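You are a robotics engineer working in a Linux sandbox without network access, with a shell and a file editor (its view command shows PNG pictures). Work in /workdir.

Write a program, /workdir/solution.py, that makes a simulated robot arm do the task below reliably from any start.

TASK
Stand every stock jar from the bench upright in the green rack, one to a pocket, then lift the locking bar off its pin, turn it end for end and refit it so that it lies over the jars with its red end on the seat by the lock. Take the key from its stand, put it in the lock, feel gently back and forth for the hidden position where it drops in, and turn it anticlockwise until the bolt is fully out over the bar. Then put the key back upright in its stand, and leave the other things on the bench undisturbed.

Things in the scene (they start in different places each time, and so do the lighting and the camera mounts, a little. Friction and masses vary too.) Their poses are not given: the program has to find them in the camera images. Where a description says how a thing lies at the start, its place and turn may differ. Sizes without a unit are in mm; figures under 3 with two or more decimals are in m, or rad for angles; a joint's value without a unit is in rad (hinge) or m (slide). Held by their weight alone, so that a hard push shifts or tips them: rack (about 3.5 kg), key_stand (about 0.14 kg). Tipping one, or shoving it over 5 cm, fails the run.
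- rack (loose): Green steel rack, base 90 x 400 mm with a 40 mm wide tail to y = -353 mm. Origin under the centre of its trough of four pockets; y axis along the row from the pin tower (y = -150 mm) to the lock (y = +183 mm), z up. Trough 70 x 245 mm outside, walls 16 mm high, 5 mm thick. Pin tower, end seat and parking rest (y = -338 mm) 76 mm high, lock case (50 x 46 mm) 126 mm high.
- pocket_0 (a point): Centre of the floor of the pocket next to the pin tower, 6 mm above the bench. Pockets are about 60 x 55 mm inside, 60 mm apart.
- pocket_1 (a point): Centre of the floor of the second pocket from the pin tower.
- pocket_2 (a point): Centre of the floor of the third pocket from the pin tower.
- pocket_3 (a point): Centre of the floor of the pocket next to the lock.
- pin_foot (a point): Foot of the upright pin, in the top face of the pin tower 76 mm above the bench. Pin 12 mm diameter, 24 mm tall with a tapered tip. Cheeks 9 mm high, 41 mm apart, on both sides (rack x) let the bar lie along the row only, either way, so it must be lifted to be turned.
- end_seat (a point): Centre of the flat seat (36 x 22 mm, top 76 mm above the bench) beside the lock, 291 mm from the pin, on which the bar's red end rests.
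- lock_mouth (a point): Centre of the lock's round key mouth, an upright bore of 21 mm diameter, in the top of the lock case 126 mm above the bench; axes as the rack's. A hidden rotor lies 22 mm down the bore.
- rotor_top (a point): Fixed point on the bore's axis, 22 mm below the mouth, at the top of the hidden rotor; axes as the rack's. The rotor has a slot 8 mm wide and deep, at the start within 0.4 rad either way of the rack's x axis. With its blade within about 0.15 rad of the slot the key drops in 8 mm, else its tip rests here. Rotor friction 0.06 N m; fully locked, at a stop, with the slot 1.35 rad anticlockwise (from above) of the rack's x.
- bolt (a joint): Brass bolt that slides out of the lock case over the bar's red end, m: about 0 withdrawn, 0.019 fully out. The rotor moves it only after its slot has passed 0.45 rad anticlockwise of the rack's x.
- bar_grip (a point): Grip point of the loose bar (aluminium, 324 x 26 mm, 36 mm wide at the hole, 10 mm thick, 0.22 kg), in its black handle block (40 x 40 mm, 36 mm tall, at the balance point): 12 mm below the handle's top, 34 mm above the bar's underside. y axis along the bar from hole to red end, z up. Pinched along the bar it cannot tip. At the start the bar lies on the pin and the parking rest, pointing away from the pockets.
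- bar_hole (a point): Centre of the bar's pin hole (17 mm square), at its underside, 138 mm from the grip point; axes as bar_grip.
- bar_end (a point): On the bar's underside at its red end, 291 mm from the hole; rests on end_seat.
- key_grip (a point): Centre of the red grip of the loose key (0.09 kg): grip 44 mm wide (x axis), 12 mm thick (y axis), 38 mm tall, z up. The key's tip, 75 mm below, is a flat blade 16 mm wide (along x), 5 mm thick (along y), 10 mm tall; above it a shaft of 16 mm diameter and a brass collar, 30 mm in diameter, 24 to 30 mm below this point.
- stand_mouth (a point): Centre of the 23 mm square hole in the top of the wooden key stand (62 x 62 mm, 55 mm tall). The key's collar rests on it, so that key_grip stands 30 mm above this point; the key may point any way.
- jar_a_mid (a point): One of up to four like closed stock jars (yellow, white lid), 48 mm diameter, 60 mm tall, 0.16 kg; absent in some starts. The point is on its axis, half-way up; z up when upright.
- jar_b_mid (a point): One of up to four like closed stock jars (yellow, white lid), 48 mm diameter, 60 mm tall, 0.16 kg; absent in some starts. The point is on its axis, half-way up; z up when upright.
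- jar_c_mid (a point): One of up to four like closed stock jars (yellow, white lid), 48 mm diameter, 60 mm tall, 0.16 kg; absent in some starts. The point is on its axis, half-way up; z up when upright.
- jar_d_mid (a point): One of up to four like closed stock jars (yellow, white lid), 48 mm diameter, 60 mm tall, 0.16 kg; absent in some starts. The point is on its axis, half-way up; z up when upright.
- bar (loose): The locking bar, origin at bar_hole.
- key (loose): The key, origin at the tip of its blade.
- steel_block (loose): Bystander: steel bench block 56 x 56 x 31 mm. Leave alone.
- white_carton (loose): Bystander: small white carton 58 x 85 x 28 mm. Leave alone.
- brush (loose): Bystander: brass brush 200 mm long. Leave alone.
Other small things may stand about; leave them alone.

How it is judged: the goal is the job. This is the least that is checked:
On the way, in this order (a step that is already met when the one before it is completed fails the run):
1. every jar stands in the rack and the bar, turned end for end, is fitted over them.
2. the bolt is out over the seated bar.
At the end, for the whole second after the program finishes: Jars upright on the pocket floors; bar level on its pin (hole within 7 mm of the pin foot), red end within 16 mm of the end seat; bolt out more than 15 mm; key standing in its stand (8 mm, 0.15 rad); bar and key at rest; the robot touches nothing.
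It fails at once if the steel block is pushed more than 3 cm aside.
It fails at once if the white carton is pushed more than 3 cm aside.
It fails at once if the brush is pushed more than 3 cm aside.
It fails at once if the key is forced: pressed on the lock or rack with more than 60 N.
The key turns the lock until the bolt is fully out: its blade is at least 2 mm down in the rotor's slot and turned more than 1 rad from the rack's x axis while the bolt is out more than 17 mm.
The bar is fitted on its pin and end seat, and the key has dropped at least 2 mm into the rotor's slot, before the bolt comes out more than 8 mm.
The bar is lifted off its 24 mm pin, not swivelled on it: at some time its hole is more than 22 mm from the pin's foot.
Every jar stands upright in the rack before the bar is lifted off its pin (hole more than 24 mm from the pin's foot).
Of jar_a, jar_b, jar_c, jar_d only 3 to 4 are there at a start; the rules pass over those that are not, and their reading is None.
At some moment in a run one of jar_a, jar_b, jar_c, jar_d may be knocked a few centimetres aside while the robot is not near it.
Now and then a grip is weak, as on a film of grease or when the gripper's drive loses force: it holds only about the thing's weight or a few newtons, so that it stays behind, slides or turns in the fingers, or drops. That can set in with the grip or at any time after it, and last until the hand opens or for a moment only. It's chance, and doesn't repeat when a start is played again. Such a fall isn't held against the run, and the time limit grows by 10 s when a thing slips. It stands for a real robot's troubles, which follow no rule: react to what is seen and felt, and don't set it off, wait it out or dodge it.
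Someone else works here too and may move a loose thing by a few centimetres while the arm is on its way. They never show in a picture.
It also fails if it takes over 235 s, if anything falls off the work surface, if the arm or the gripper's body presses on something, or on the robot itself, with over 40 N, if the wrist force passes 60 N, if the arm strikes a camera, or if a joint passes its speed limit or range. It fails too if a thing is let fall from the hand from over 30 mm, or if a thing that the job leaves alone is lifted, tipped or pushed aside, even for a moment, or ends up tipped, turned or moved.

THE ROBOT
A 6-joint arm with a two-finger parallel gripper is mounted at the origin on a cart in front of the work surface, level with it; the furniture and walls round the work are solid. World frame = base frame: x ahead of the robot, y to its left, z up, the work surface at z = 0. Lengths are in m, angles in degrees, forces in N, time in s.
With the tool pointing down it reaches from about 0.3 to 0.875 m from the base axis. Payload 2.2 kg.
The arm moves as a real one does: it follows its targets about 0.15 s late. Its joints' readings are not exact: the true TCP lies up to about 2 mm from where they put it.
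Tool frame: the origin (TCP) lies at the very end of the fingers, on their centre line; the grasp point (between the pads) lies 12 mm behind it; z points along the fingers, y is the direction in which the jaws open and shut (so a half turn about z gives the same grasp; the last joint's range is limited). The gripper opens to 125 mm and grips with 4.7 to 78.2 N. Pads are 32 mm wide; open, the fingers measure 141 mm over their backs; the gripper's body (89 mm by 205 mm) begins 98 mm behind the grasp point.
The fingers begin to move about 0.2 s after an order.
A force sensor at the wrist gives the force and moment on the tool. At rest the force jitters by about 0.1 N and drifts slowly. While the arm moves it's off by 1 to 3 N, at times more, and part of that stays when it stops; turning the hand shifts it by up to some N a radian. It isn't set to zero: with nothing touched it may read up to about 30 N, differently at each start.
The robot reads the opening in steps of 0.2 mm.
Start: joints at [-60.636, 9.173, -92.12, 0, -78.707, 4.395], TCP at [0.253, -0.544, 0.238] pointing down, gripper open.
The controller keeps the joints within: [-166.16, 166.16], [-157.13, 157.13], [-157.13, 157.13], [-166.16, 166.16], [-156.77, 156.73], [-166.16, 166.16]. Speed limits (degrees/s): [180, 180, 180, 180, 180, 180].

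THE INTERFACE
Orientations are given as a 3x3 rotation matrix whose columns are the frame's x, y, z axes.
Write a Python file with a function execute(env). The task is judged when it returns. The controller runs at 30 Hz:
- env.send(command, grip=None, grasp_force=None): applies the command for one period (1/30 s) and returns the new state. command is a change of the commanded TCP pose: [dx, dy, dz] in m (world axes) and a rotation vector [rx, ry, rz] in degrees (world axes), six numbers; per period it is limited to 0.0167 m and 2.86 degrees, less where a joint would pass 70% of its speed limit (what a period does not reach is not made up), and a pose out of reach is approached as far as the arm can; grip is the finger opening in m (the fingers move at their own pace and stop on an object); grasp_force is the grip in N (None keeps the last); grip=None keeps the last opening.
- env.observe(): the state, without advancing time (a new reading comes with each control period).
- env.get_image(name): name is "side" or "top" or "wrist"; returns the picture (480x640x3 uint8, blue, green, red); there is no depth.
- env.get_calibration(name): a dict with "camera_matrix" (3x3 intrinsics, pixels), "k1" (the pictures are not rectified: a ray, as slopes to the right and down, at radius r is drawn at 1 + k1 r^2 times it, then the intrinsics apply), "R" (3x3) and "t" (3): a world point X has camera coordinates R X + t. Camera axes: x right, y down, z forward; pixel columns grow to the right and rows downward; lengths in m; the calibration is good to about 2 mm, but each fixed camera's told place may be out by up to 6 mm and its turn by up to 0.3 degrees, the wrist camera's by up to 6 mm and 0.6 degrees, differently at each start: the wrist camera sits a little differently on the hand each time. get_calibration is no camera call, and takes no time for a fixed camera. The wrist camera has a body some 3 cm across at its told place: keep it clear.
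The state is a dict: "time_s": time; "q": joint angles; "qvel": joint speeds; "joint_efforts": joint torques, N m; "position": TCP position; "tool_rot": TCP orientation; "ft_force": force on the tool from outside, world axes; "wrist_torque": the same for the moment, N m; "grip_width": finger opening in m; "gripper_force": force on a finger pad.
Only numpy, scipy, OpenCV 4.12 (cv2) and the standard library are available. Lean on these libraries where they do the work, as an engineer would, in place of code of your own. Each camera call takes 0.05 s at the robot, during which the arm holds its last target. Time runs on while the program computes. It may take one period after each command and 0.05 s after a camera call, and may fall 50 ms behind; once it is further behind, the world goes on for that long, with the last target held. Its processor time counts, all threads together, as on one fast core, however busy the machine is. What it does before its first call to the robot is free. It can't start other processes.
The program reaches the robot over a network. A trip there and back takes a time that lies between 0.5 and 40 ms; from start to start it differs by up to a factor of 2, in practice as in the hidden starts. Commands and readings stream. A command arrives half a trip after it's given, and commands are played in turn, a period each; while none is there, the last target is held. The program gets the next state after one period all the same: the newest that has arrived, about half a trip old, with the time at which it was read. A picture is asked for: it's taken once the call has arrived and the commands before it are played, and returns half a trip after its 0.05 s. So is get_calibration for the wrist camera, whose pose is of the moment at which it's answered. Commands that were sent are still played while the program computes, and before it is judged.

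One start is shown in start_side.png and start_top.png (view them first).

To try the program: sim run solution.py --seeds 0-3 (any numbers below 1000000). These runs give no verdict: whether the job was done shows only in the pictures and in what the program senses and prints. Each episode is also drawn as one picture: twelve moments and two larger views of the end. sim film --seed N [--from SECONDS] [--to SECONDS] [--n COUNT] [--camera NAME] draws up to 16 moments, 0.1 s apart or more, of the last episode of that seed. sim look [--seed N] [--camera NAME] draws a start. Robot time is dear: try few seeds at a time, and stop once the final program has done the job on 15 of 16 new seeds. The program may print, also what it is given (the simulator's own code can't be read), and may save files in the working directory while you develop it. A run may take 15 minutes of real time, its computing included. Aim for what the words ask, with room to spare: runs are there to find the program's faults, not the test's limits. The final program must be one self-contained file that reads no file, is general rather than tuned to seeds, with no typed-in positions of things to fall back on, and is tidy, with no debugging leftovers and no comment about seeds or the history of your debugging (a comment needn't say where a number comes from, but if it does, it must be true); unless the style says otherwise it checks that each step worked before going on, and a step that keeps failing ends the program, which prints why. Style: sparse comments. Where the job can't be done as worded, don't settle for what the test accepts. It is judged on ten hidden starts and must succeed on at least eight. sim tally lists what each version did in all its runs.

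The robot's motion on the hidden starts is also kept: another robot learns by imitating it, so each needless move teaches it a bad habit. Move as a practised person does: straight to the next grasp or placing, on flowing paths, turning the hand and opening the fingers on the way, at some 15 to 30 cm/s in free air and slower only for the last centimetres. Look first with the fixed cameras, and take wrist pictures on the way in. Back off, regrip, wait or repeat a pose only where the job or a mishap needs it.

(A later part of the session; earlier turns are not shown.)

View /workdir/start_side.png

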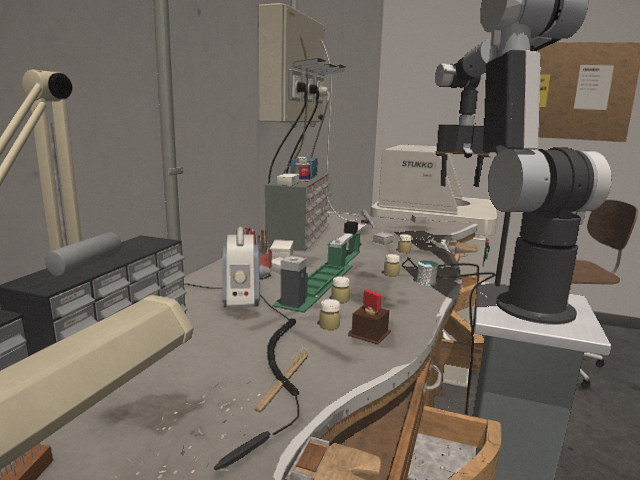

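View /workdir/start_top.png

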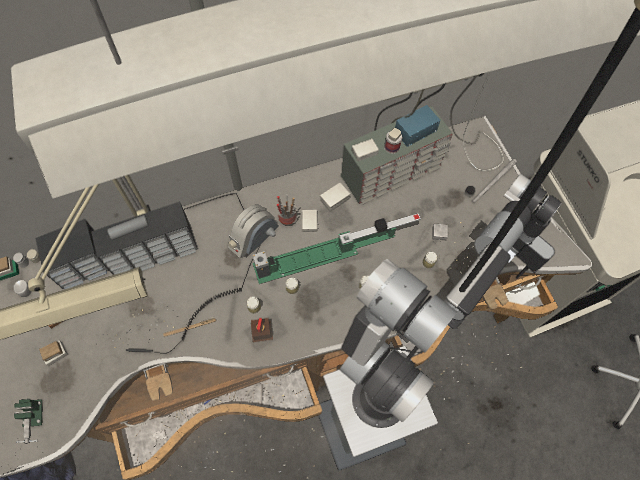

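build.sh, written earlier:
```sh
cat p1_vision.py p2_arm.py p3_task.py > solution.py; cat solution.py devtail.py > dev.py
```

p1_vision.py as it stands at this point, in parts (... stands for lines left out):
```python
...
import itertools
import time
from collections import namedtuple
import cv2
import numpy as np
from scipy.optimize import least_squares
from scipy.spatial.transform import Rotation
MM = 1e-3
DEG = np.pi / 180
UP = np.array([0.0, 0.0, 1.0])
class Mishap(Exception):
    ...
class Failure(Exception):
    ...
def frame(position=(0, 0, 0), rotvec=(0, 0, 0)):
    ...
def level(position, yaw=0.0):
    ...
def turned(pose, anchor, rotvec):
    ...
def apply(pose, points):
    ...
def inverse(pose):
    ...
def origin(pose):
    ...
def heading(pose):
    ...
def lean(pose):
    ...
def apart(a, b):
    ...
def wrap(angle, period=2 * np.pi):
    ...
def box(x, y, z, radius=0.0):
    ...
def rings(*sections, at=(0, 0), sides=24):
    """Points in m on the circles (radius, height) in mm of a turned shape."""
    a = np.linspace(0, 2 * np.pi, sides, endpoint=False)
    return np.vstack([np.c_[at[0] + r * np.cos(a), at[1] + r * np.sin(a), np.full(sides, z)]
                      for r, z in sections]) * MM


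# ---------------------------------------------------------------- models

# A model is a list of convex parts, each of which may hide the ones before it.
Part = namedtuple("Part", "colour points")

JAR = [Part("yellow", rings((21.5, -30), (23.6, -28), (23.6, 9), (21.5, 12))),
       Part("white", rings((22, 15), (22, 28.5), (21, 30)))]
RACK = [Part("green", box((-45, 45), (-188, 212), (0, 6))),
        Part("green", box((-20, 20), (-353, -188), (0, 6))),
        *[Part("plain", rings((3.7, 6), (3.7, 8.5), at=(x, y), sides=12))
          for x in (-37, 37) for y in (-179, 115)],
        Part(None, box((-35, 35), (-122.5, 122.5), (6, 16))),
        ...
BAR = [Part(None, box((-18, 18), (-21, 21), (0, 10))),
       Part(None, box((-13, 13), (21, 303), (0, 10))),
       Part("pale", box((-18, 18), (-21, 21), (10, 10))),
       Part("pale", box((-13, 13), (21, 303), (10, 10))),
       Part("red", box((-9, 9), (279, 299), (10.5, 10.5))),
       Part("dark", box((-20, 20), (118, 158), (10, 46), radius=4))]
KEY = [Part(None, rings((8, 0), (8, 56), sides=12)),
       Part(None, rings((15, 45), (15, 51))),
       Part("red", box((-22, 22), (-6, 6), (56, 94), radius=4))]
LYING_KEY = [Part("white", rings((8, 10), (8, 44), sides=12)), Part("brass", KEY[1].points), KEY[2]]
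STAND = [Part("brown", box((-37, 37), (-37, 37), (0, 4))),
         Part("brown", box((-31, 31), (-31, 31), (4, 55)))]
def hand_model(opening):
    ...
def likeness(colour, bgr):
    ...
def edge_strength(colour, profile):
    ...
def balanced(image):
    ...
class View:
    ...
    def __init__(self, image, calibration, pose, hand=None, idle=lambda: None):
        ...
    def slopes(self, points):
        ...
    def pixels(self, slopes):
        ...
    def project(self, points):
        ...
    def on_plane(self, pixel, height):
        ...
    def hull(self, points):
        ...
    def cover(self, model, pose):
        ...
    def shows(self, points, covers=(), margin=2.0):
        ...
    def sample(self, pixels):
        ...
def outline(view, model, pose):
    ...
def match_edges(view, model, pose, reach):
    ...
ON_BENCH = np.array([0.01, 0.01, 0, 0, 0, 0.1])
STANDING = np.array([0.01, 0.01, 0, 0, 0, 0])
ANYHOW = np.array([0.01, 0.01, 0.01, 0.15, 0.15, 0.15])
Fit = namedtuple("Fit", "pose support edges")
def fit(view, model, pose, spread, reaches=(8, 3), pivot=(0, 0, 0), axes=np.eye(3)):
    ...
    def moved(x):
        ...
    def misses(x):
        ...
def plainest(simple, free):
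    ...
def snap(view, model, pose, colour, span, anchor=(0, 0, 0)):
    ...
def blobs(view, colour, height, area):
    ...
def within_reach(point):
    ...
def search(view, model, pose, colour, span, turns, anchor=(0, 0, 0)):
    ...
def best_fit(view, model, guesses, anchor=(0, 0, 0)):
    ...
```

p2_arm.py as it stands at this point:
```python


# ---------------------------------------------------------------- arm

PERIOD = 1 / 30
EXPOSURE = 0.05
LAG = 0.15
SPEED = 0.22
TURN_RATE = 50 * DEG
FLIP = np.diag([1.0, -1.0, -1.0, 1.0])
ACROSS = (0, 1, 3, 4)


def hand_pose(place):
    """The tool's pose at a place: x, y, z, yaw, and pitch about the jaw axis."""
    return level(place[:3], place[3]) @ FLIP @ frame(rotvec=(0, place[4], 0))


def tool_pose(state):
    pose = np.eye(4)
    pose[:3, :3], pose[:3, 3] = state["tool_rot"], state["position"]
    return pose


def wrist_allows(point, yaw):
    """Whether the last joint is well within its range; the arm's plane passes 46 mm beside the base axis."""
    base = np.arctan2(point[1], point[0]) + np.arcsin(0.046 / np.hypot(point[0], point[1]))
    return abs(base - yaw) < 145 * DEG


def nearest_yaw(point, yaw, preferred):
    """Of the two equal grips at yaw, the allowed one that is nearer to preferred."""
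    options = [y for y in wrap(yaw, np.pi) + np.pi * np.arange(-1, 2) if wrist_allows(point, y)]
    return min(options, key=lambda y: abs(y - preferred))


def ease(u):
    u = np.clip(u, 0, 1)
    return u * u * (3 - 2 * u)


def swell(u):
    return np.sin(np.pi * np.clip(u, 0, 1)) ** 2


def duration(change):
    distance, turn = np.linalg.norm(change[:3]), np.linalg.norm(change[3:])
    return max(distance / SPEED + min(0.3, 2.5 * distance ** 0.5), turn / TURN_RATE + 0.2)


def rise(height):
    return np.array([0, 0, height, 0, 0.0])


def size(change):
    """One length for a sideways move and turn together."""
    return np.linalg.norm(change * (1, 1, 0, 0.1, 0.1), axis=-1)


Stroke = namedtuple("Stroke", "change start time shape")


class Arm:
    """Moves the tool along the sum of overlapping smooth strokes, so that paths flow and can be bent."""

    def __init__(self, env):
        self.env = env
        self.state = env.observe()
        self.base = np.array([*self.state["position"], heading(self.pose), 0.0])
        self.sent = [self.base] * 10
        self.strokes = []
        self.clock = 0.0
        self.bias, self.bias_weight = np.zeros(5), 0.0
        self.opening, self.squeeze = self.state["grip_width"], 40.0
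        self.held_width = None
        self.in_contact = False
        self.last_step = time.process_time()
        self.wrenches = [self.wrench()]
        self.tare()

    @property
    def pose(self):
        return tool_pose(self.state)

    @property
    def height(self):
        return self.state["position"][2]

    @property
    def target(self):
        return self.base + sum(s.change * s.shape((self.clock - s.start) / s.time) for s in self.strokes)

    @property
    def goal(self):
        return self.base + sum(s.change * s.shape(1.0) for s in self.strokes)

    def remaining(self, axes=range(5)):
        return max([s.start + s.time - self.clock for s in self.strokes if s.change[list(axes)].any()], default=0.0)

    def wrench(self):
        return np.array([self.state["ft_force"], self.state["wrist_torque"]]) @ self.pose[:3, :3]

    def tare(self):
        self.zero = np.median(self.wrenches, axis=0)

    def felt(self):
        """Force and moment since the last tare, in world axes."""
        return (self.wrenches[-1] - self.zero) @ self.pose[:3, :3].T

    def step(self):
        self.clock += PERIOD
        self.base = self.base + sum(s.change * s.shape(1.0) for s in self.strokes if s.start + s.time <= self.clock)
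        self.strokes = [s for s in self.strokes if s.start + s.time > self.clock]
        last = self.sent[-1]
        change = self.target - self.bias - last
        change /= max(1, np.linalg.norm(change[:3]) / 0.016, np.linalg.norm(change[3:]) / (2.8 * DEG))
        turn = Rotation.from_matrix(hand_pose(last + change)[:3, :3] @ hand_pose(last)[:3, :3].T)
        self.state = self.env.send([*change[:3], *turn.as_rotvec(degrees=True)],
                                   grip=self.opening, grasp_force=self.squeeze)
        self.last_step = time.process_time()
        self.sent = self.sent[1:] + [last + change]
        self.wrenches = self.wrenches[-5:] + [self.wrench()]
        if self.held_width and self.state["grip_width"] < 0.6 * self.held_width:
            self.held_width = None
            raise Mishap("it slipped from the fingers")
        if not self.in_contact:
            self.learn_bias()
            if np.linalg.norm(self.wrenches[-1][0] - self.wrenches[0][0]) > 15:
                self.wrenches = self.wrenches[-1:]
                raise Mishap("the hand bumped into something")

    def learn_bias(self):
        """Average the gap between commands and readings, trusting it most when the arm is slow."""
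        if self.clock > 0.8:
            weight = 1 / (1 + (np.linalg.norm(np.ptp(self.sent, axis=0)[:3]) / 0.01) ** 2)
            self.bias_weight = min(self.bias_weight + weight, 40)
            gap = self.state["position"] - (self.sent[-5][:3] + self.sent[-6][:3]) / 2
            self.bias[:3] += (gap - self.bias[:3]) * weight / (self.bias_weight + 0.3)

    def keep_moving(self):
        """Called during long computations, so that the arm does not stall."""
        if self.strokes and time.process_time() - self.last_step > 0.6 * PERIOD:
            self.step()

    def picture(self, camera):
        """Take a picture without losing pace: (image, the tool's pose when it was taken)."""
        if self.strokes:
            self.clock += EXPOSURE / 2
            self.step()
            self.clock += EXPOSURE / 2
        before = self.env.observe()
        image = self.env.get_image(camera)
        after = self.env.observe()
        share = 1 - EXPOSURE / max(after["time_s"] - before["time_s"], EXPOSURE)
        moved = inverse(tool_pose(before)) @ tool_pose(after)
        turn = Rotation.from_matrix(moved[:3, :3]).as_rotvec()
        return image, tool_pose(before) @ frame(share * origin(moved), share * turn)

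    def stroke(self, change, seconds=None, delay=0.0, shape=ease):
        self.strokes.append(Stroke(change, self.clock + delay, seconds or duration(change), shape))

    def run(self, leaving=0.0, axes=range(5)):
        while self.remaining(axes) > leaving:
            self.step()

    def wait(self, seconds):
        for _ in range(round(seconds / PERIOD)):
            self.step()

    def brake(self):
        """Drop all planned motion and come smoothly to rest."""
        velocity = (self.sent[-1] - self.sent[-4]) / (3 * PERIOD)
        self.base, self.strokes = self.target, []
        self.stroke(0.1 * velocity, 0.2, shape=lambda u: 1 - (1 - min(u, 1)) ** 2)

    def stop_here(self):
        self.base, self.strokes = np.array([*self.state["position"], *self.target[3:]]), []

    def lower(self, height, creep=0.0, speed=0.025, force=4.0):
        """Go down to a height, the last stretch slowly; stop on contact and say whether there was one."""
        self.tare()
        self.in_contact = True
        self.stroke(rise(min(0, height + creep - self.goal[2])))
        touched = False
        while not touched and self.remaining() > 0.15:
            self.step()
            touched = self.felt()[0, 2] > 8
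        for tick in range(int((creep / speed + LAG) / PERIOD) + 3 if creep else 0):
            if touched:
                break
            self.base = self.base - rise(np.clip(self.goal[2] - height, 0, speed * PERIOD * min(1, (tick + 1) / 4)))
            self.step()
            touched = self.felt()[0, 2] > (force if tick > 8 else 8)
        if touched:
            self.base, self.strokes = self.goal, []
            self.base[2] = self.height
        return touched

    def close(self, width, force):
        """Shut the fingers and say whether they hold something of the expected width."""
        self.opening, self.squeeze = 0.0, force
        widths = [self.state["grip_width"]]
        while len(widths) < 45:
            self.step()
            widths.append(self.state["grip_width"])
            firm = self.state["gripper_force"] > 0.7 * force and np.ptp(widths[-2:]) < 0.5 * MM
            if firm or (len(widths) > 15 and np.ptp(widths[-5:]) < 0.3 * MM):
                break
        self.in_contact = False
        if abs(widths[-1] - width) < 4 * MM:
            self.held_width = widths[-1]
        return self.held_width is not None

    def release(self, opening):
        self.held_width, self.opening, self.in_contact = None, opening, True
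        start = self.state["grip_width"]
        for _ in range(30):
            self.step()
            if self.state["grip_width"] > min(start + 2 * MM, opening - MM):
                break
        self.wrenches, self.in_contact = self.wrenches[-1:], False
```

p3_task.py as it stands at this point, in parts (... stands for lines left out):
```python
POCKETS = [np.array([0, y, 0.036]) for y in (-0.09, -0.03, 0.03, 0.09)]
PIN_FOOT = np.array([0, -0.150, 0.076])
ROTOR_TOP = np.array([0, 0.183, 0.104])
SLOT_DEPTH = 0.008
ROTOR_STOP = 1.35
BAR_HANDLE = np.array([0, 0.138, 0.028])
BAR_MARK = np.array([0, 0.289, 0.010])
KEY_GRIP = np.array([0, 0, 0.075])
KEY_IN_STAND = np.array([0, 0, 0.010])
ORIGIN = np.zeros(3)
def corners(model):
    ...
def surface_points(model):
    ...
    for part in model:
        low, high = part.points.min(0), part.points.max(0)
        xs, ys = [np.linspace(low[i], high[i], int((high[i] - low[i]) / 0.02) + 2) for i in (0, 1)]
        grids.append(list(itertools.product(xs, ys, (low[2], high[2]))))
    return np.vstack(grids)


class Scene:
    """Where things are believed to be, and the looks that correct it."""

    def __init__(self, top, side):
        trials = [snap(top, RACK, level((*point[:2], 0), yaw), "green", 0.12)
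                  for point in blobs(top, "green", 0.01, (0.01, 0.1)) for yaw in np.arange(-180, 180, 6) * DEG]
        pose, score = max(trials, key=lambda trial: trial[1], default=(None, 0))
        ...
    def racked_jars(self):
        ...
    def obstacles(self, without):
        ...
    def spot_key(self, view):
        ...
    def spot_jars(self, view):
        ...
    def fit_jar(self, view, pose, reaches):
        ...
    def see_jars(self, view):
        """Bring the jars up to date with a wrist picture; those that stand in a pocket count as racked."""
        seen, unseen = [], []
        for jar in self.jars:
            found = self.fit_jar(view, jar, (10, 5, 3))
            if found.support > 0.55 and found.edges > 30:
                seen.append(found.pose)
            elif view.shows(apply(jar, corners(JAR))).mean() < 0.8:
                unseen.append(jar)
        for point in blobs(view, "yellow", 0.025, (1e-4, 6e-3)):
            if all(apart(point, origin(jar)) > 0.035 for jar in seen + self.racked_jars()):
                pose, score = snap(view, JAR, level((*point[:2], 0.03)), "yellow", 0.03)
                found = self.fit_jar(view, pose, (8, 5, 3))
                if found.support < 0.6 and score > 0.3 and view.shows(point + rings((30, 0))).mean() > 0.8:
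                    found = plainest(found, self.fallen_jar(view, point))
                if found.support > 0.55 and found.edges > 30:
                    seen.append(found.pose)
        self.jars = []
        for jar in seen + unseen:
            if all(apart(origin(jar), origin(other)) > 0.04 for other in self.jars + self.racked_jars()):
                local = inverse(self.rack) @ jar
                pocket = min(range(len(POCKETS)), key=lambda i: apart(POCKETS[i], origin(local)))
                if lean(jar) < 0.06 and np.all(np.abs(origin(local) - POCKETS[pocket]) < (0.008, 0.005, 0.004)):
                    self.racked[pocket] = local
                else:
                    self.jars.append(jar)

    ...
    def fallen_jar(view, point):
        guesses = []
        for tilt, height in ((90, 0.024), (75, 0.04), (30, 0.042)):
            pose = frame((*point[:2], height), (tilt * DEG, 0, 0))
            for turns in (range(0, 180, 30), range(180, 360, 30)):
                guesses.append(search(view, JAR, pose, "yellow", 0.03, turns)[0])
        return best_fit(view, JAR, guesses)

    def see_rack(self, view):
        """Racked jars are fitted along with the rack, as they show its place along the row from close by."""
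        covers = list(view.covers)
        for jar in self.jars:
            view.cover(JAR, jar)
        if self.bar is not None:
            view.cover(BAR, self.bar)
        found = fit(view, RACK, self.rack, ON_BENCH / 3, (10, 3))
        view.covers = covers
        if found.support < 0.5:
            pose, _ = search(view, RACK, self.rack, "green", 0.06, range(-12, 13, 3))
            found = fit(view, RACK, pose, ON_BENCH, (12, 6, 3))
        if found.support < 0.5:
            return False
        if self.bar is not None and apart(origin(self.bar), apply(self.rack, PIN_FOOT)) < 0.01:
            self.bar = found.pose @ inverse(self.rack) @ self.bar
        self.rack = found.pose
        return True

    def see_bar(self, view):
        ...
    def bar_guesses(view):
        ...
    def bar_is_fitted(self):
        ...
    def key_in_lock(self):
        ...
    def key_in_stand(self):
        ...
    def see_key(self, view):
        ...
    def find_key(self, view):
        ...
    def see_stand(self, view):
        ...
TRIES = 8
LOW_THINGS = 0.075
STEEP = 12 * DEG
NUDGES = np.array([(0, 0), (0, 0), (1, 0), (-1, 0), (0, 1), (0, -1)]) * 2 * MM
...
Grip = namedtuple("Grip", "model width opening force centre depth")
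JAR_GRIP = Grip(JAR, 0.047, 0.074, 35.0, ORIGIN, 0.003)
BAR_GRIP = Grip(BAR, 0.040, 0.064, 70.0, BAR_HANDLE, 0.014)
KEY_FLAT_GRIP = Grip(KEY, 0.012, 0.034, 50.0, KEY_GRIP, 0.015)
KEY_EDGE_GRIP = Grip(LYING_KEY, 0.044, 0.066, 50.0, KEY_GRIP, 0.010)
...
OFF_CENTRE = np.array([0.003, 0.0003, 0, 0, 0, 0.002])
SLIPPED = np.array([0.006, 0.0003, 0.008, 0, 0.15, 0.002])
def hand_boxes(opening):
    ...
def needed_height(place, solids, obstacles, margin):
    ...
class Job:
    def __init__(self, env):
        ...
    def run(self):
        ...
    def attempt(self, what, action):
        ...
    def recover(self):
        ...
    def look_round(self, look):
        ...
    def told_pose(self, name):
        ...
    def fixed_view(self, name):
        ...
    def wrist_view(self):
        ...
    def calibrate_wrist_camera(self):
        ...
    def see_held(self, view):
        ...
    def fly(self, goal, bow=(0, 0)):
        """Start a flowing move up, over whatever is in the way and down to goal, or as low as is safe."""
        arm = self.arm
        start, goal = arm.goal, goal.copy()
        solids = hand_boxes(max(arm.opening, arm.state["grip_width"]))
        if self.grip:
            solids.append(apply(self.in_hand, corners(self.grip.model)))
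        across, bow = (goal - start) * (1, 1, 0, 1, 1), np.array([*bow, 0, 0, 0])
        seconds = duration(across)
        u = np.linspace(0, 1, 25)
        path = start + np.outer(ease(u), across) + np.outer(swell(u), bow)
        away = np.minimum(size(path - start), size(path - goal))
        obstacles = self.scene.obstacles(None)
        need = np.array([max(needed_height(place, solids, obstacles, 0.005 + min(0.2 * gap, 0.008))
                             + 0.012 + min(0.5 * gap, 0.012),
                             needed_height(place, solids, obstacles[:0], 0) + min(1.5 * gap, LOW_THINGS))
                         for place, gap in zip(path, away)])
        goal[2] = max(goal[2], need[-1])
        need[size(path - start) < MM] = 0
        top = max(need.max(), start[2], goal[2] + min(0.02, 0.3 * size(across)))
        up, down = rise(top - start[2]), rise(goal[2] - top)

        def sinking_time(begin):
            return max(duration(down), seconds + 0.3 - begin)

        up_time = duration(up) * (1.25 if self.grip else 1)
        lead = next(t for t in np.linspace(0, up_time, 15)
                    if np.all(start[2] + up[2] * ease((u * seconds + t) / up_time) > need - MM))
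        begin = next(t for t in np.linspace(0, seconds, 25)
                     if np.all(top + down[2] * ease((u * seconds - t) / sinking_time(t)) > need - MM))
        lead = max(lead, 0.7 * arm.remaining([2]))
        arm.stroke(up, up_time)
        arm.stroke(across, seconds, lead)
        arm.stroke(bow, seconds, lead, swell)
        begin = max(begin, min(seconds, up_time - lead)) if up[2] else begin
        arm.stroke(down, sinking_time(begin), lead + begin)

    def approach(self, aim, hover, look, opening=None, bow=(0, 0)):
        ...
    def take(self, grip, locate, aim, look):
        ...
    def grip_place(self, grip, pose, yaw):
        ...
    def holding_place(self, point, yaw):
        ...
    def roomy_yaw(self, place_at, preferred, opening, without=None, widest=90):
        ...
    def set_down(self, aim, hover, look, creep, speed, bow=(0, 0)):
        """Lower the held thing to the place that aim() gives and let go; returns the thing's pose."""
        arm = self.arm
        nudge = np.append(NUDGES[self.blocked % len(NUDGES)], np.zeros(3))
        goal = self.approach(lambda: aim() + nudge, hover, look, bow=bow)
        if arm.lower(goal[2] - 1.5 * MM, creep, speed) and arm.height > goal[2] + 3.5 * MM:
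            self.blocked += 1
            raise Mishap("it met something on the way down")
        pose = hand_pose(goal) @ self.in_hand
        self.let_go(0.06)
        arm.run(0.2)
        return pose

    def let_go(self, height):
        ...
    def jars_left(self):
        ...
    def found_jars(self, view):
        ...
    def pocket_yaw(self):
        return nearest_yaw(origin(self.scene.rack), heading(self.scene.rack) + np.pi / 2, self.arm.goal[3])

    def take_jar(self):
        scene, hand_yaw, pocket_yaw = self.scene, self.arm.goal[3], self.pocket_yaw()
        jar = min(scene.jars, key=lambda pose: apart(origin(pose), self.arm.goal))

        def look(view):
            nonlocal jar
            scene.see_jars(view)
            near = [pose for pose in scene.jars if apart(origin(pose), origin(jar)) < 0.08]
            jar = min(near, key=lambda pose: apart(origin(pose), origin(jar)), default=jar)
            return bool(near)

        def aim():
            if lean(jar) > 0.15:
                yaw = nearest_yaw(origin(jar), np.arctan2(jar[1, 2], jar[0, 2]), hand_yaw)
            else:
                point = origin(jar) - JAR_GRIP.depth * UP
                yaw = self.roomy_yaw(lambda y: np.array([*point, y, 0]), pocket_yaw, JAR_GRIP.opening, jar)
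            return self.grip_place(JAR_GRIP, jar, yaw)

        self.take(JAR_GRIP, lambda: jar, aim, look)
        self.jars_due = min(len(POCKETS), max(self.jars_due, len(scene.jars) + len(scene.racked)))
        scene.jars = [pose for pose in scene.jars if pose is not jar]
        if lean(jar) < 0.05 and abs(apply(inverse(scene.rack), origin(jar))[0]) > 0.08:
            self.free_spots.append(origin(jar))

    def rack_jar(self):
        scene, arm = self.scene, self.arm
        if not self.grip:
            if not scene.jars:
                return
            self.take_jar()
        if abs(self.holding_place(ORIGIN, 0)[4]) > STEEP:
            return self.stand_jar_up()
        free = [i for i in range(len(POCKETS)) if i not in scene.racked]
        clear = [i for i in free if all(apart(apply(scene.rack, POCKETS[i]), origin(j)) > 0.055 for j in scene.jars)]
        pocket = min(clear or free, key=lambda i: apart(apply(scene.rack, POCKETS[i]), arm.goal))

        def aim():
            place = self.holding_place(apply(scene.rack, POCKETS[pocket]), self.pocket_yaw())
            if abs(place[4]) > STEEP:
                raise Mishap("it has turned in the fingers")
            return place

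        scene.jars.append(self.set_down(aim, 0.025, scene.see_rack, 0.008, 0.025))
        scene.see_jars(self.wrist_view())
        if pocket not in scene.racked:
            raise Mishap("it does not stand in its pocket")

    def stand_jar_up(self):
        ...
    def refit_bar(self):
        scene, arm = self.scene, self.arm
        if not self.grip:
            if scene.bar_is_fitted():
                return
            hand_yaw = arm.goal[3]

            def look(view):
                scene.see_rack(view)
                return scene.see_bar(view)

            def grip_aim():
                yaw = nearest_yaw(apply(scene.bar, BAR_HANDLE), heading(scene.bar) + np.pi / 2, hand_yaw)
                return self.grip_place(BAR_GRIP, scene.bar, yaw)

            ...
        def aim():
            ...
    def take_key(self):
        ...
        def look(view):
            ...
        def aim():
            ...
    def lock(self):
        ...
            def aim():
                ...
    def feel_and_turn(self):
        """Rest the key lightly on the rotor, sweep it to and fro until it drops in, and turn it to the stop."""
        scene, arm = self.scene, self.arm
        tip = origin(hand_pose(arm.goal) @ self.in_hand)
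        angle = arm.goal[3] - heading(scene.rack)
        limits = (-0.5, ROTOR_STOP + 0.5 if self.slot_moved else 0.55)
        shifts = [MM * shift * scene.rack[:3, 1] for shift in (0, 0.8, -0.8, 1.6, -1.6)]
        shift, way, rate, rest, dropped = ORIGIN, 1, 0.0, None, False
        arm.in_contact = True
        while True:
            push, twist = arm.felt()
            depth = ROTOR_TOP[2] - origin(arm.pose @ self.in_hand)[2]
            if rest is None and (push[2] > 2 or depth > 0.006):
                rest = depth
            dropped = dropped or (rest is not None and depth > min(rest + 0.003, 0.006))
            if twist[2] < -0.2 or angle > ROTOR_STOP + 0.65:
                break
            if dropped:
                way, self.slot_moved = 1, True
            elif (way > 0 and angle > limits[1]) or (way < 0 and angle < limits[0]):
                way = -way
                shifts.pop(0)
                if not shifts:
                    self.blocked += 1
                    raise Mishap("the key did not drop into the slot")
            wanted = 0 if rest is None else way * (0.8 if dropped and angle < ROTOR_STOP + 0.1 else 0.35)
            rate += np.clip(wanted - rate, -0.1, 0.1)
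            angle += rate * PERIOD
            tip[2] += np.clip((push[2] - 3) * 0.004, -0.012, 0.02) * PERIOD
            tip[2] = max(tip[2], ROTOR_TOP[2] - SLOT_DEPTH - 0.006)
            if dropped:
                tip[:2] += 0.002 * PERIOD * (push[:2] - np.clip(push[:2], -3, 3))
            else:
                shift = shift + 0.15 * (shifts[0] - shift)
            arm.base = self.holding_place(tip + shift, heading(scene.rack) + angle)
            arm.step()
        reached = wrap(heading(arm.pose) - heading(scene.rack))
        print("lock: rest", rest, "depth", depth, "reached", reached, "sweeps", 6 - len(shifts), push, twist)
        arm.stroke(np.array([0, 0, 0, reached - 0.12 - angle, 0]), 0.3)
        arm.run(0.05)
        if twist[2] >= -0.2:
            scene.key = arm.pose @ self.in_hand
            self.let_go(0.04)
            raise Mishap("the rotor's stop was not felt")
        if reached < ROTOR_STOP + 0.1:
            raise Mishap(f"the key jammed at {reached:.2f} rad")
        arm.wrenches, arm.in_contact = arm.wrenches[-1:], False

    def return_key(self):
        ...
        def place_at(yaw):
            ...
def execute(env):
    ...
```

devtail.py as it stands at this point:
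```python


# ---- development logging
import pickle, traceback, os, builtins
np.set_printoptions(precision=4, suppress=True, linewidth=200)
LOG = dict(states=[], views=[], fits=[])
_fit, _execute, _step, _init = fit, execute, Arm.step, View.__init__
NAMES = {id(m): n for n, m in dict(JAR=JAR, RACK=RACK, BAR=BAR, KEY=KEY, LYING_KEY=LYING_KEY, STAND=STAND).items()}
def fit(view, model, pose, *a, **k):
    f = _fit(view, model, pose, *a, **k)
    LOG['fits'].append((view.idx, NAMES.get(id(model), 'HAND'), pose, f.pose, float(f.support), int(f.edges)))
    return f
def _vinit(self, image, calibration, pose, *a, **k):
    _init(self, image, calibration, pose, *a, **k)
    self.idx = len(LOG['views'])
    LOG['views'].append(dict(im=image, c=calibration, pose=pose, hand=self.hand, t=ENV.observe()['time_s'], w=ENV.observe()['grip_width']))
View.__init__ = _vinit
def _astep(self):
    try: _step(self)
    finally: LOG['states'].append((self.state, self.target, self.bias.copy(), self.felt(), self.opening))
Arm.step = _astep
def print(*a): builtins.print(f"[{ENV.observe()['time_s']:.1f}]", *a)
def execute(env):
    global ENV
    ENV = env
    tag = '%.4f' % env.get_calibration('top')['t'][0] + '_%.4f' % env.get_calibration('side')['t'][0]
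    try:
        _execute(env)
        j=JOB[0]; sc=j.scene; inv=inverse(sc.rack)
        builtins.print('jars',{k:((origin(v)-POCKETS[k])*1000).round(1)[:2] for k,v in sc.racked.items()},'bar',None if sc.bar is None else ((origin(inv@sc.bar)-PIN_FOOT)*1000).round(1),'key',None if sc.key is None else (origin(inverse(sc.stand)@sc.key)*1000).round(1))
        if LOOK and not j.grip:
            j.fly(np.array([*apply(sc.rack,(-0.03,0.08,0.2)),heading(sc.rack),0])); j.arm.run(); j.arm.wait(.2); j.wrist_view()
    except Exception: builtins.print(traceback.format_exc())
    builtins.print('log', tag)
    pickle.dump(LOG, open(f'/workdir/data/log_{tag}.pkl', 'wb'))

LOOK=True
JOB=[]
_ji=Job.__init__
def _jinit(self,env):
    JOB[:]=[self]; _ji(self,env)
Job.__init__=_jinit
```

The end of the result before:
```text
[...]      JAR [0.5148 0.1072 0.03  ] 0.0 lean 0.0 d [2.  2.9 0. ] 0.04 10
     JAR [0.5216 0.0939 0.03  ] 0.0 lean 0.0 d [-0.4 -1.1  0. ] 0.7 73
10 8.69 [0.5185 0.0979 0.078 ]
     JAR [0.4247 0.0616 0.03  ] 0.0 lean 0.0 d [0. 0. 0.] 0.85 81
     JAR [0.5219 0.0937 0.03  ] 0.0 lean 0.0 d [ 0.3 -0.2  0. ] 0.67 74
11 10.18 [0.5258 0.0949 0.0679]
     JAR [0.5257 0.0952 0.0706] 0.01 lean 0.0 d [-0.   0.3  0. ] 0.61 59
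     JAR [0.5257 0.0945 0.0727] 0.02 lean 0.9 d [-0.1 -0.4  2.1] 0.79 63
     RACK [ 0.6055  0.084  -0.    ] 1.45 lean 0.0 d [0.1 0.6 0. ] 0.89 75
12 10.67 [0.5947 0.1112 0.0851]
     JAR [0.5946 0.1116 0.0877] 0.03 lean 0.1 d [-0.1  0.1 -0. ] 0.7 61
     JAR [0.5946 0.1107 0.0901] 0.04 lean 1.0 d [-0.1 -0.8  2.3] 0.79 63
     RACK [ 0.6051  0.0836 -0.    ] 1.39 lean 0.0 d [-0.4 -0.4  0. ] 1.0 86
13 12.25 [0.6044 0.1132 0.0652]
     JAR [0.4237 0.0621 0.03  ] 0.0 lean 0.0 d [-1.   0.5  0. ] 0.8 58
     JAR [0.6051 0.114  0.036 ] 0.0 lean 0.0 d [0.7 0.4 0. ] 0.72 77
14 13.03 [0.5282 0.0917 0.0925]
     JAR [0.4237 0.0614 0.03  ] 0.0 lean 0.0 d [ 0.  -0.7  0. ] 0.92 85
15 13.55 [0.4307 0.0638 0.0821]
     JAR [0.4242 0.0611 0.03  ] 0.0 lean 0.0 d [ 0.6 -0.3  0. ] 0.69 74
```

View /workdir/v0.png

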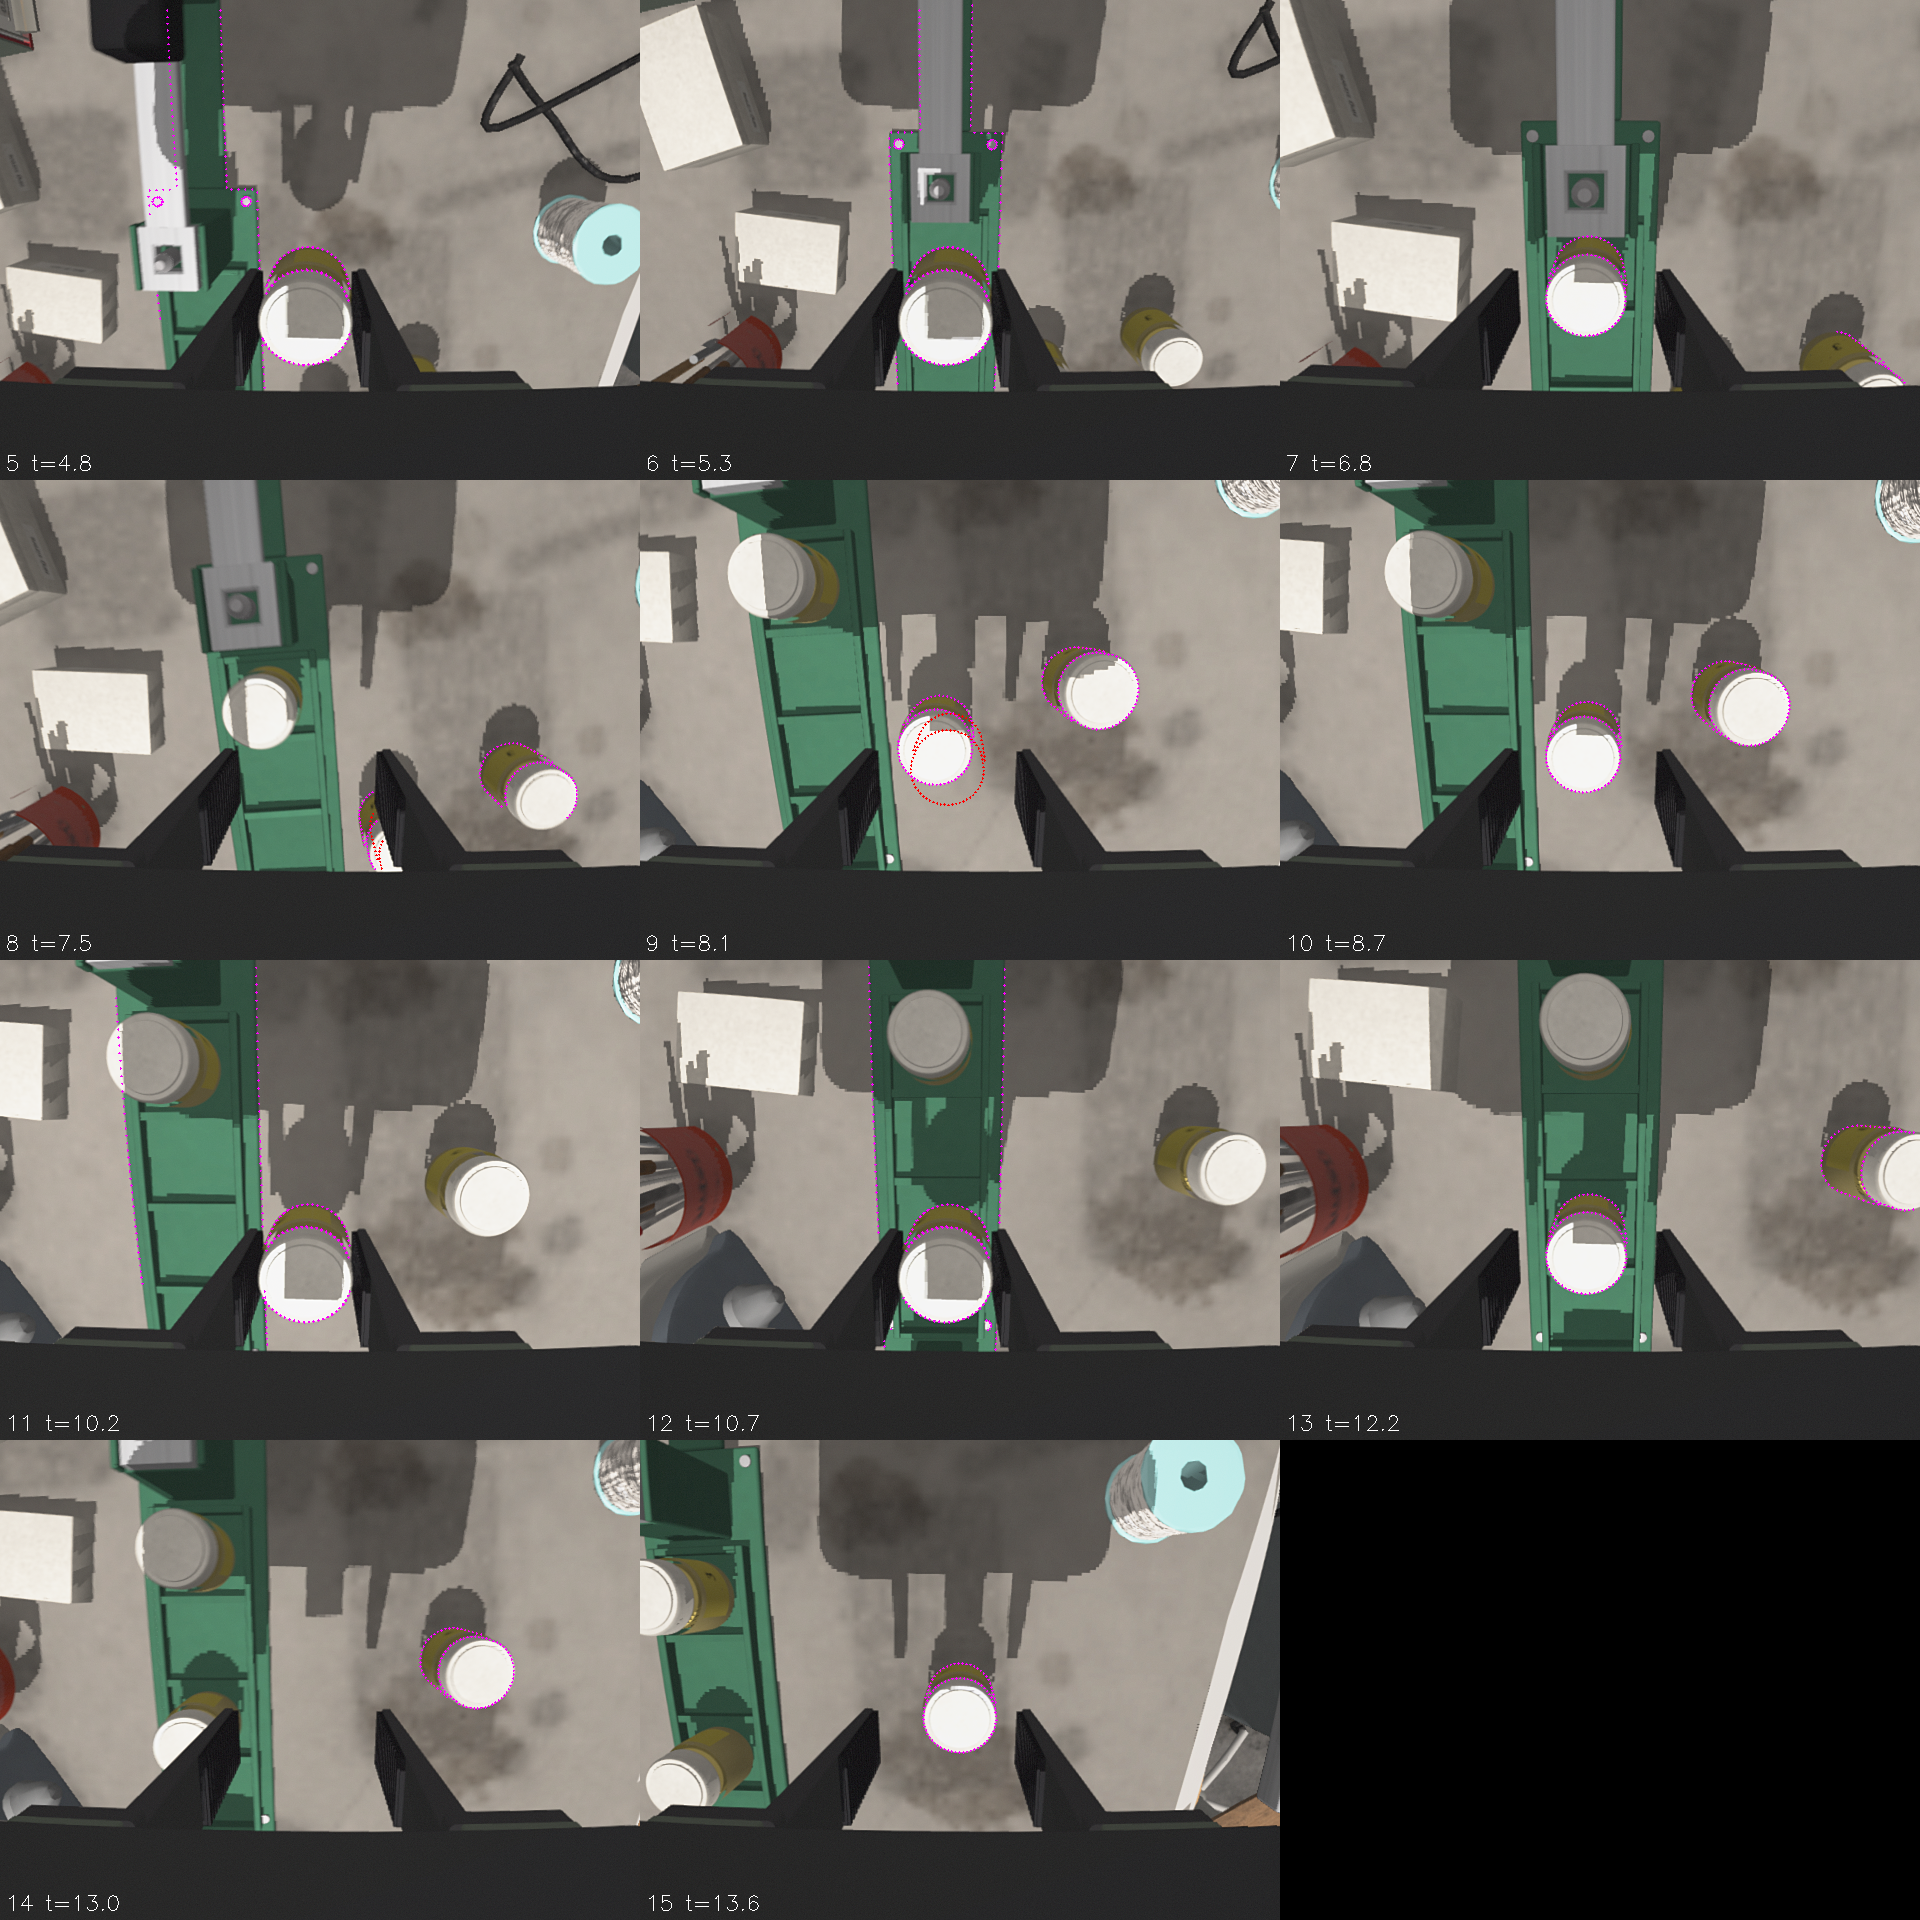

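```bash
cd /workdir; cat > ed.py <<'E'
def sub(f,*pairs):
    s=open(f).read()
    for a,b in zip(pairs[::2],pairs[1::2]):
        assert s.count(a)==1,(s.count(a),a)
        s=s.replace(a,b)
    open(f,'w').write(s)
E
python3 - <<'E'
from ed import sub
sub('p1_vision.py','rings((22, 15), (22, 28.5), (21, 30))','rings((22.2, 15), (22.2, 28.5), (21.2, 30))')
sub('p2_arm.py','''    @property
    def target(self):
        return self.base + sum(s.change * s.shape((self.clock - s.start) / s.time) for s in self.strokes)

    @property
    def goal(self):
        return self.base + sum(s.change * s.shape(1.0) for s in self.strokes)
''','''    @property
    def goal(self):
        return self.base + sum(s.change * s.shape(1.0) for s in self.strokes)

    def target(self, ahead=0.0):
        now = self.clock + np.asarray(ahead)[..., None]
        return self.base + 0 * now + sum(s.change * s.shape((now - s.start) / s.time) for s in self.strokes)
''','change = self.target - self.bias','change = self.target() - self.bias',
'self.base, self.strokes = self.target, []','self.base, self.strokes = self.target(), []',
'''shape=lambda u: 1 - (1 - min(u, 1)) ** 2)

    def stop_here(self):
        self.base, self.strokes = np.array([*self.state["position"], *self.target[3:]]), []
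''','''shape=fade)
''','''def duration(''','''def fade(u):
    return 1 - (1 - np.clip(u, 0, 1)) ** 2


def duration(''',
'''        for tick in range(int((creep / speed + LAG) / PERIOD) + 3 if creep else 0):
            if touched:
                break
            self.base = self.base - rise(np.clip(self.goal[2] - height, 0, speed * PERIOD * min(1, (tick + 1) / 4)))
            self.step()
            touched = self.felt()[0, 2] > (force if tick > 8 else 8)
''','''        creeping, settling = 0.0, LAG if creep else 0.0
        while not touched and settling > 0:
            left = self.goal[2] - height
            creeping += PERIOD
            settling -= PERIOD if left < 0.1 * MM else 0
            pace = min(speed, 0.3 * creeping, 0.014 + 2.5 * left)
            self.base = self.base - rise(np.clip(pace * PERIOD, 0, max(left, 0)))
            self.step()
            touched = self.felt()[0, 2] > (force if creeping > 0.3 else 8)
''')
sub('p3_task.py','''        up_time = duration(up) * (1.25 if self.grip else 1)
        lead = next(t for t in np.linspace(0, up_time, 15)
                    if np.all(start[2] + up[2] * ease((u * seconds + t) / up_time) > need - MM))
''','''        def rising(lead):
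            return arm.target(lead + u * seconds)[:, 2] + up[2] * ease((lead + u * seconds) / up_time)

        up_time = max(duration(up) * (1.25 if self.grip else 1), arm.remaining([2]), PERIOD)
        lead = next(t for t in np.linspace(0, up_time, 15) if np.all(rising(t) > need - MM))
''','''        lead = max(lead, 0.7 * arm.remaining([2]))
''','','seconds + 0.3 - begin','seconds + 0.45 - begin',
'''        self.let_go(0.06)
        arm.run(0.2)
''','''        self.let_go(0.06)
        arm.wait(0.1)
''',
'''            if found.support > 0.55 and found.edges > 30:
                seen.append(found.pose)
            elif''','''            if convincing(found):
                seen.append(found.pose)
            elif''','''                if found.support > 0.55 and found.edges > 30:
                    seen''','''                if convincing(found):
                    seen''',
'''class Scene:''','''def convincing(found):
    return (found.support > 0.55 and found.edges > 30) or (found.support > 0.68 and found.edges > 18)


class Scene:''',
'''        scene, hand_yaw, pocket_yaw = self.scene, self.arm.goal[3], self.pocket_yaw()
''','''        scene, yaw = self.scene, self.pocket_yaw()
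''','''        def aim():
            if lean(jar) > 0.15:
                yaw = nearest_yaw(origin(jar), np.arctan2(jar[1, 2], jar[0, 2]), hand_yaw)''','''        def aim():
            nonlocal yaw
            if lean(jar) > 0.15:
                yaw = nearest_yaw(origin(jar), np.arctan2(jar[1, 2], jar[0, 2]), yaw)''','y, 0]), pocket_yaw, JAR','y, 0]), yaw, JAR',
'''tip[:2] += 0.002 * PERIOD * (push[:2] - np.clip(push[:2], -3, 3))''','''sideways = np.array([-twist[1], twist[0]])
                tip[:2] += 0.005 * PERIOD * np.clip(sideways - np.clip(sideways, -0.25, 0.25), -1, 1)''',
'''        """Racked jars are fitted along with the rack, as they show its place along the row from close by."""
        covers = list(view.covers)
        for jar in self.jars:
            view.cover(JAR, jar)
        if self.bar is not None:
            view.cover(BAR, self.bar)
        found = fit(view, RACK, self.rack, ON_BENCH / 3, (10, 3))
        view.covers = covers
        if found.support < 0.5:
            pose, _ = search(view, RACK, self.rack, "green", 0.06, range(-12, 13, 3))
            found = fit(view, RACK, pose, ON_BENCH, (12, 6, 3))
        if found.support < 0.5:
            return False
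        if self.bar is not None and apart(origin(self.bar), apply(self.rack, PIN_FOOT)) < 0.01:
            self.bar = found.pose @ inverse(self.rack) @ self.bar
''','''        """Fit the rack; with_load, what stands on it helps, as little of its own ends shows from a pocket."""
        on_pin = self.bar is not None and apart(origin(self.bar), apply(self.rack, PIN_FOOT)) < 0.01
        load = [(JAR, pose) for pose in self.racked.values()]
        load += [(BAR, inverse(self.rack) @ self.bar)] if on_pin else []
        model = RACK + [Part(part.colour if with_load else None, apply(pose, part.points))
                        for parts, pose in load for part in parts]
        for jar in self.jars:
            view.cover(JAR, jar)
        found = fit(view, model, self.rack, ON_BENCH / 3, (10, 3))
        if found.support < 0.5:
            pose, _ = search(view, RACK, self.rack, "green", 0.06, range(-12, 13, 3))
            along = apply(inverse(pose), origin(self.rack))[1]
            guesses = [pose] + [pose @ frame((0, along + shift * MM, 0)) for shift in range(-48, 49, 12)]
            found = max((fit(view, model, guess, ON_BENCH, (12, 6, 3)) for guess in guesses),
                        key=lambda f: f.support * f.edges)
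        if found.support < 0.5:
            return False
        if on_pin:
            self.bar = found.pose @ inverse(self.rack) @ self.bar
''','def see_rack(self, view):','def see_rack(self, view, with_load=False):',
'self.set_down(aim, 0.025, scene.see_rack, 0.008, 0.025)','self.set_down(aim, 0.025, lambda view: scene.see_rack(view, True), 0.008, 0.025)',
'''            def look(view):
                scene.see_rack(view)
                return scene.see_bar(view)''','''            def look(view):
                scene.see_rack(view)
                return scene.see_bar(view)''')
sub('devtail.py','self.target,','self.target(),',"NAMES.get(id(model), 'HAND')","NAMES.get(id(model), 'RACK' if len(model)>10 else 'HAND')")
E
sh build.sh; time sim run dev.py --seeds 3-10
```

```text
seed 3: ran (46.64 s, 0.38 s of it while the program computed)
  peaks (forces smoothed over 0.04 s; joint_speed as a share of its limit): {'wrist_N': 5.38, 'joint_speed': 0.48}; upsets: ['jar_a was moved 25 mm at 1.6 s', 'jar_d knocked at 28.8 s']
  printed:
    [37.5] lock: rest 0.0004759415604112388 depth 0.008314629783457136 reached 1.6567914144093052 sweeps 1 [ 3.6585 -3.6722  3.9276] [ 0.0389 -0.2751 -0.2143]
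    [43.1] done: jars racked, bar fitted, lock turned to its stop, key back in its stand
    jars {0: array([ 0.7, -0.6]), 1: array([ 0.9, -0.2]), 3: array([0.9, 0.3])} bar [ 0.4 -0.2  0. ] key [ 0.3  0.3 10. ]
    log 0.2286_0.5745
seed 4: ran (46.56 s, 0.45 s of it while the program computed)
  peaks (forces smoothed over 0.04 s; joint_speed as a share of its limit): {'wrist_N': 5.8, 'joint_speed': 0.46}
  printed:
    [37.8] lock: rest 0.0005738391429318396 depth 0.008393154907895953 reached 1.6601131757457699 sweeps 1 [-6.3055  7.2766  1.9878] [ 0.2604 -0.0574 -0.2135]
    [42.7] done: jars racked, bar fitted, lock turned to its stop, key back in its stand
    jars {0: array([ 0.4, -0.5]), 2: array([ 0.7, -0.3]), 3: array([0.8, 0.4])} bar [ 0.4 -0.   0. ] key [ 0.4  0.5 10. ]
    log 0.2445_0.5750
seed 5: ran (45.17 s, 0.38 s of it while the program computed)
  peaks (forces smoothed over 0.04 s; joint_speed as a share of its limit): {'wrist_N': 8.24, 'joint_speed': 0.49}
  printed:
    [36.1] lock: rest 0.006210408294573311 depth 0.008180485618143482 reached 1.81027177349816 sweeps 1 [ -3.9972 -17.3623   2.0322] [-0.6176 -0.0389 -0.2077]
    [41.7] done: jars racked, bar fitted, lock turned to its stop, key back in its stand
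    jars {0: array([ 0.7, -0.4]), 2: array([0.9, 0.1]), 1: array([0.6, 0.1])} bar [ 0.7 -0.5  0. ] key [ 0.4  0.2 10. ]
    log 0.2333_0.5795
seed 6: ran (51.61 s, 0.45 s of it while the program computed)
  peaks (forces smoothed over 0.04 s; joint_speed as a share of its limit): {'wrist_N': 9.67, 'joint_speed': 0.47}; upsets: ['jar_a knocked at 21.9 s']
  printed:
    [41.7] lock: rest 0.0004486885020985737 depth 0.00827429890434013 reached 1.8428071349158222 sweeps 1 [-2.5764 13.4969  2.9249] [ 0.3835 -0.1121 -0.2341]
    [48.2] done: jars racked, bar fitted, lock turned to its stop, key back in its stand
    jars {0: array([ 0.6, -0.6]), 1: array([0.7, 0.1]), 2: array([0.7, 0.1]), 3: array([0.6, 0.2])} bar [ 0.4 -0.5  0. ] key [ 0.5 -0.3 10. ]
    log 0.1989_0.5735
seed 7: ran (49.59 s, 0.35 s of it while the program computed)
  peaks (forces smoothed over 0.04 s; joint_speed as a share of its limit): {'wrist_N': 6.29, 'joint_speed': 0.49}; upsets: ['jar_b knocked at 26.1 s']
  printed:
    [9.7] racking a jar: it slipped from the fingers
    [40.7] lock: rest 0.00033487010614494106 depth 0.0081932515864864 reached 1.7288433918736734 sweeps 1 [ -7.0325 -11.1391   1.676 ] [-0.1158 -0.1711 -0.2045]
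    [45.8] done: jars racked, bar fitted, lock turned to its stop, key back in its stand
    jars {0: array([ 0.5, -0.6]), 1: array([ 1., -0.]), 2: array([1.1, 0.1])} bar [ 0.5 -0.6 -0. ] key [ 0.5  0.4 10. ]
    log 0.2450_0.5659
seed 8: ran (51.7 s, 0.29 s of it while the program computed)
  peaks (forces smoothed over 0.04 s; joint_speed as a share of its limit): {'wrist_N': 6.39, 'joint_speed': 0.47}; upsets: ['jar_a was moved 16 mm at 1.3 s', 'jar_d knocked at 17.2 s']
  printed:
    [42.0] lock: rest 0.006240801010669497 depth 0.008656202536467733 reached 1.7144110152623382 sweeps 1 [8.6982 4.931  1.0557] [ 0.3276 -0.1661 -0.2242]
    [48.0] done: jars racked, bar fitted, lock turned to its stop, key back in its stand
    jars {0: array([ 0.5, -0.6]), 1: array([ 0.6, -0.1]), 3: array([0.9, 0.1]), 2: array([ 0.8, -0.3])} bar [ 0.4 -0.3  0. ] key [ 0.4  0.3 10. ]
    log 0.2420_0.5904
seed 9: ran (65.17 s, 0.36 s of it while the program computed)
  peaks (forces smoothed over 0.04 s; joint_speed as a share of its limit): {'wrist_N': 20.16, 'joint_speed': 0.52}; upsets: ['jar_a was moved 22 mm at 2.3 s', 'jar_d knocked at 35.0 s']
  printed:
    [4.5] racking a jar: it slipped from the fingers
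    [43.3] lock: rest 0.006335742615457565 depth 0.00847834418037556 reached 0.8809412544855793 sweeps 1 [-5.3011  7.0758  2.7462] [ 0.4275 -0.1067 -0.2038]
    [43.6] turning the lock: the key jammed at 0.88 rad
    [47.4] lock: rest -0.021230481264266507 depth -0.0020636802646405994 reached 1.9537761507305902 sweeps 1 [-6.6497  4.8653  0.9142] [ 0.0136 -0.0463 -0.1388]
    [47.9] turning the lock: the rotor's stop was not felt
    [55.0] lock: rest -0.00031774979585390273 depth 0.007624137445436677 reached 1.672809350290855 sweeps 2 [-0.4793 -0.84    1.968 ] [ 0.1027  0.0503 -0.2195]
    [61.1] done: jars racked, bar fitted, lock turned to its stop, key back in its stand
    jars {0: array([ 0.9, -0.1]), 2: array([ 0.8, -0. ]), 3: array([ 1., -0.]), 1: array([ 1. , -0.2])} bar [ 0.8 -0.5  0. ] key [ 0.8 -0.2 10. ]
    log 0.2204_0.5886
seed 10: ran (49.8 s, 0.32 s of it while the program computed)
  peaks (forces smoothed over 0.04 s; joint_speed as a share of its limit): {'wrist_N': 7.45, 'joint_speed': 0.52}; upsets: ['jar_c knocked at 14.0 s']
  printed:
    [36.8] lock: rest 0.006312687281094895 depth 0.008229628764090238 reached 1.9434114916921699 sweeps 1 [17.5304 17.1918  1.7727] [ 0.0908  0.1066 -0.1066]
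    [37.3] turning the lock: the rotor's stop was not felt
    [40.2] lock: rest 0.010075538207139717 depth 0.010202317356506965 reached 1.679838670118083 sweeps 1 [ 2.9809 -0.4396 -0.8223] [ 0.0808 -0.3061 -0.2181]
    [46.0] done: jars racked, bar fitted, lock turned to its stop, key back in its stand
    jars {0: array([ 0.5, -0.4]), 3: array([ 0.9, -0.5]), 2: array([0.8, 0. ])} bar [ 0.6 -0.7  0. ] key [ 0.5 -0.8 10. ]
    log 0.2409_0.5681
seed 3 drawn, picture: /workdir/pics/film_25_3.png
seed 4 drawn, picture: /workdir/pics/film_25_4.png
seed 5 drawn, picture: /workdir/pics/film_25_5.png
seed 6 drawn, picture: /workdir/pics/film_25_6.png
seed 7 drawn, picture: /workdir/pics/film_25_7.png
seed 8 drawn, picture: /workdir/pics/film_25_8.png
seed 9 drawn, picture: /workdir/pics/film_25_9.png
seed 10 drawn, picture: /workdir/pics/film_25_10.png
8 run

real	5m35.231s
user	0m0.034s
sys	0m0.018s
```

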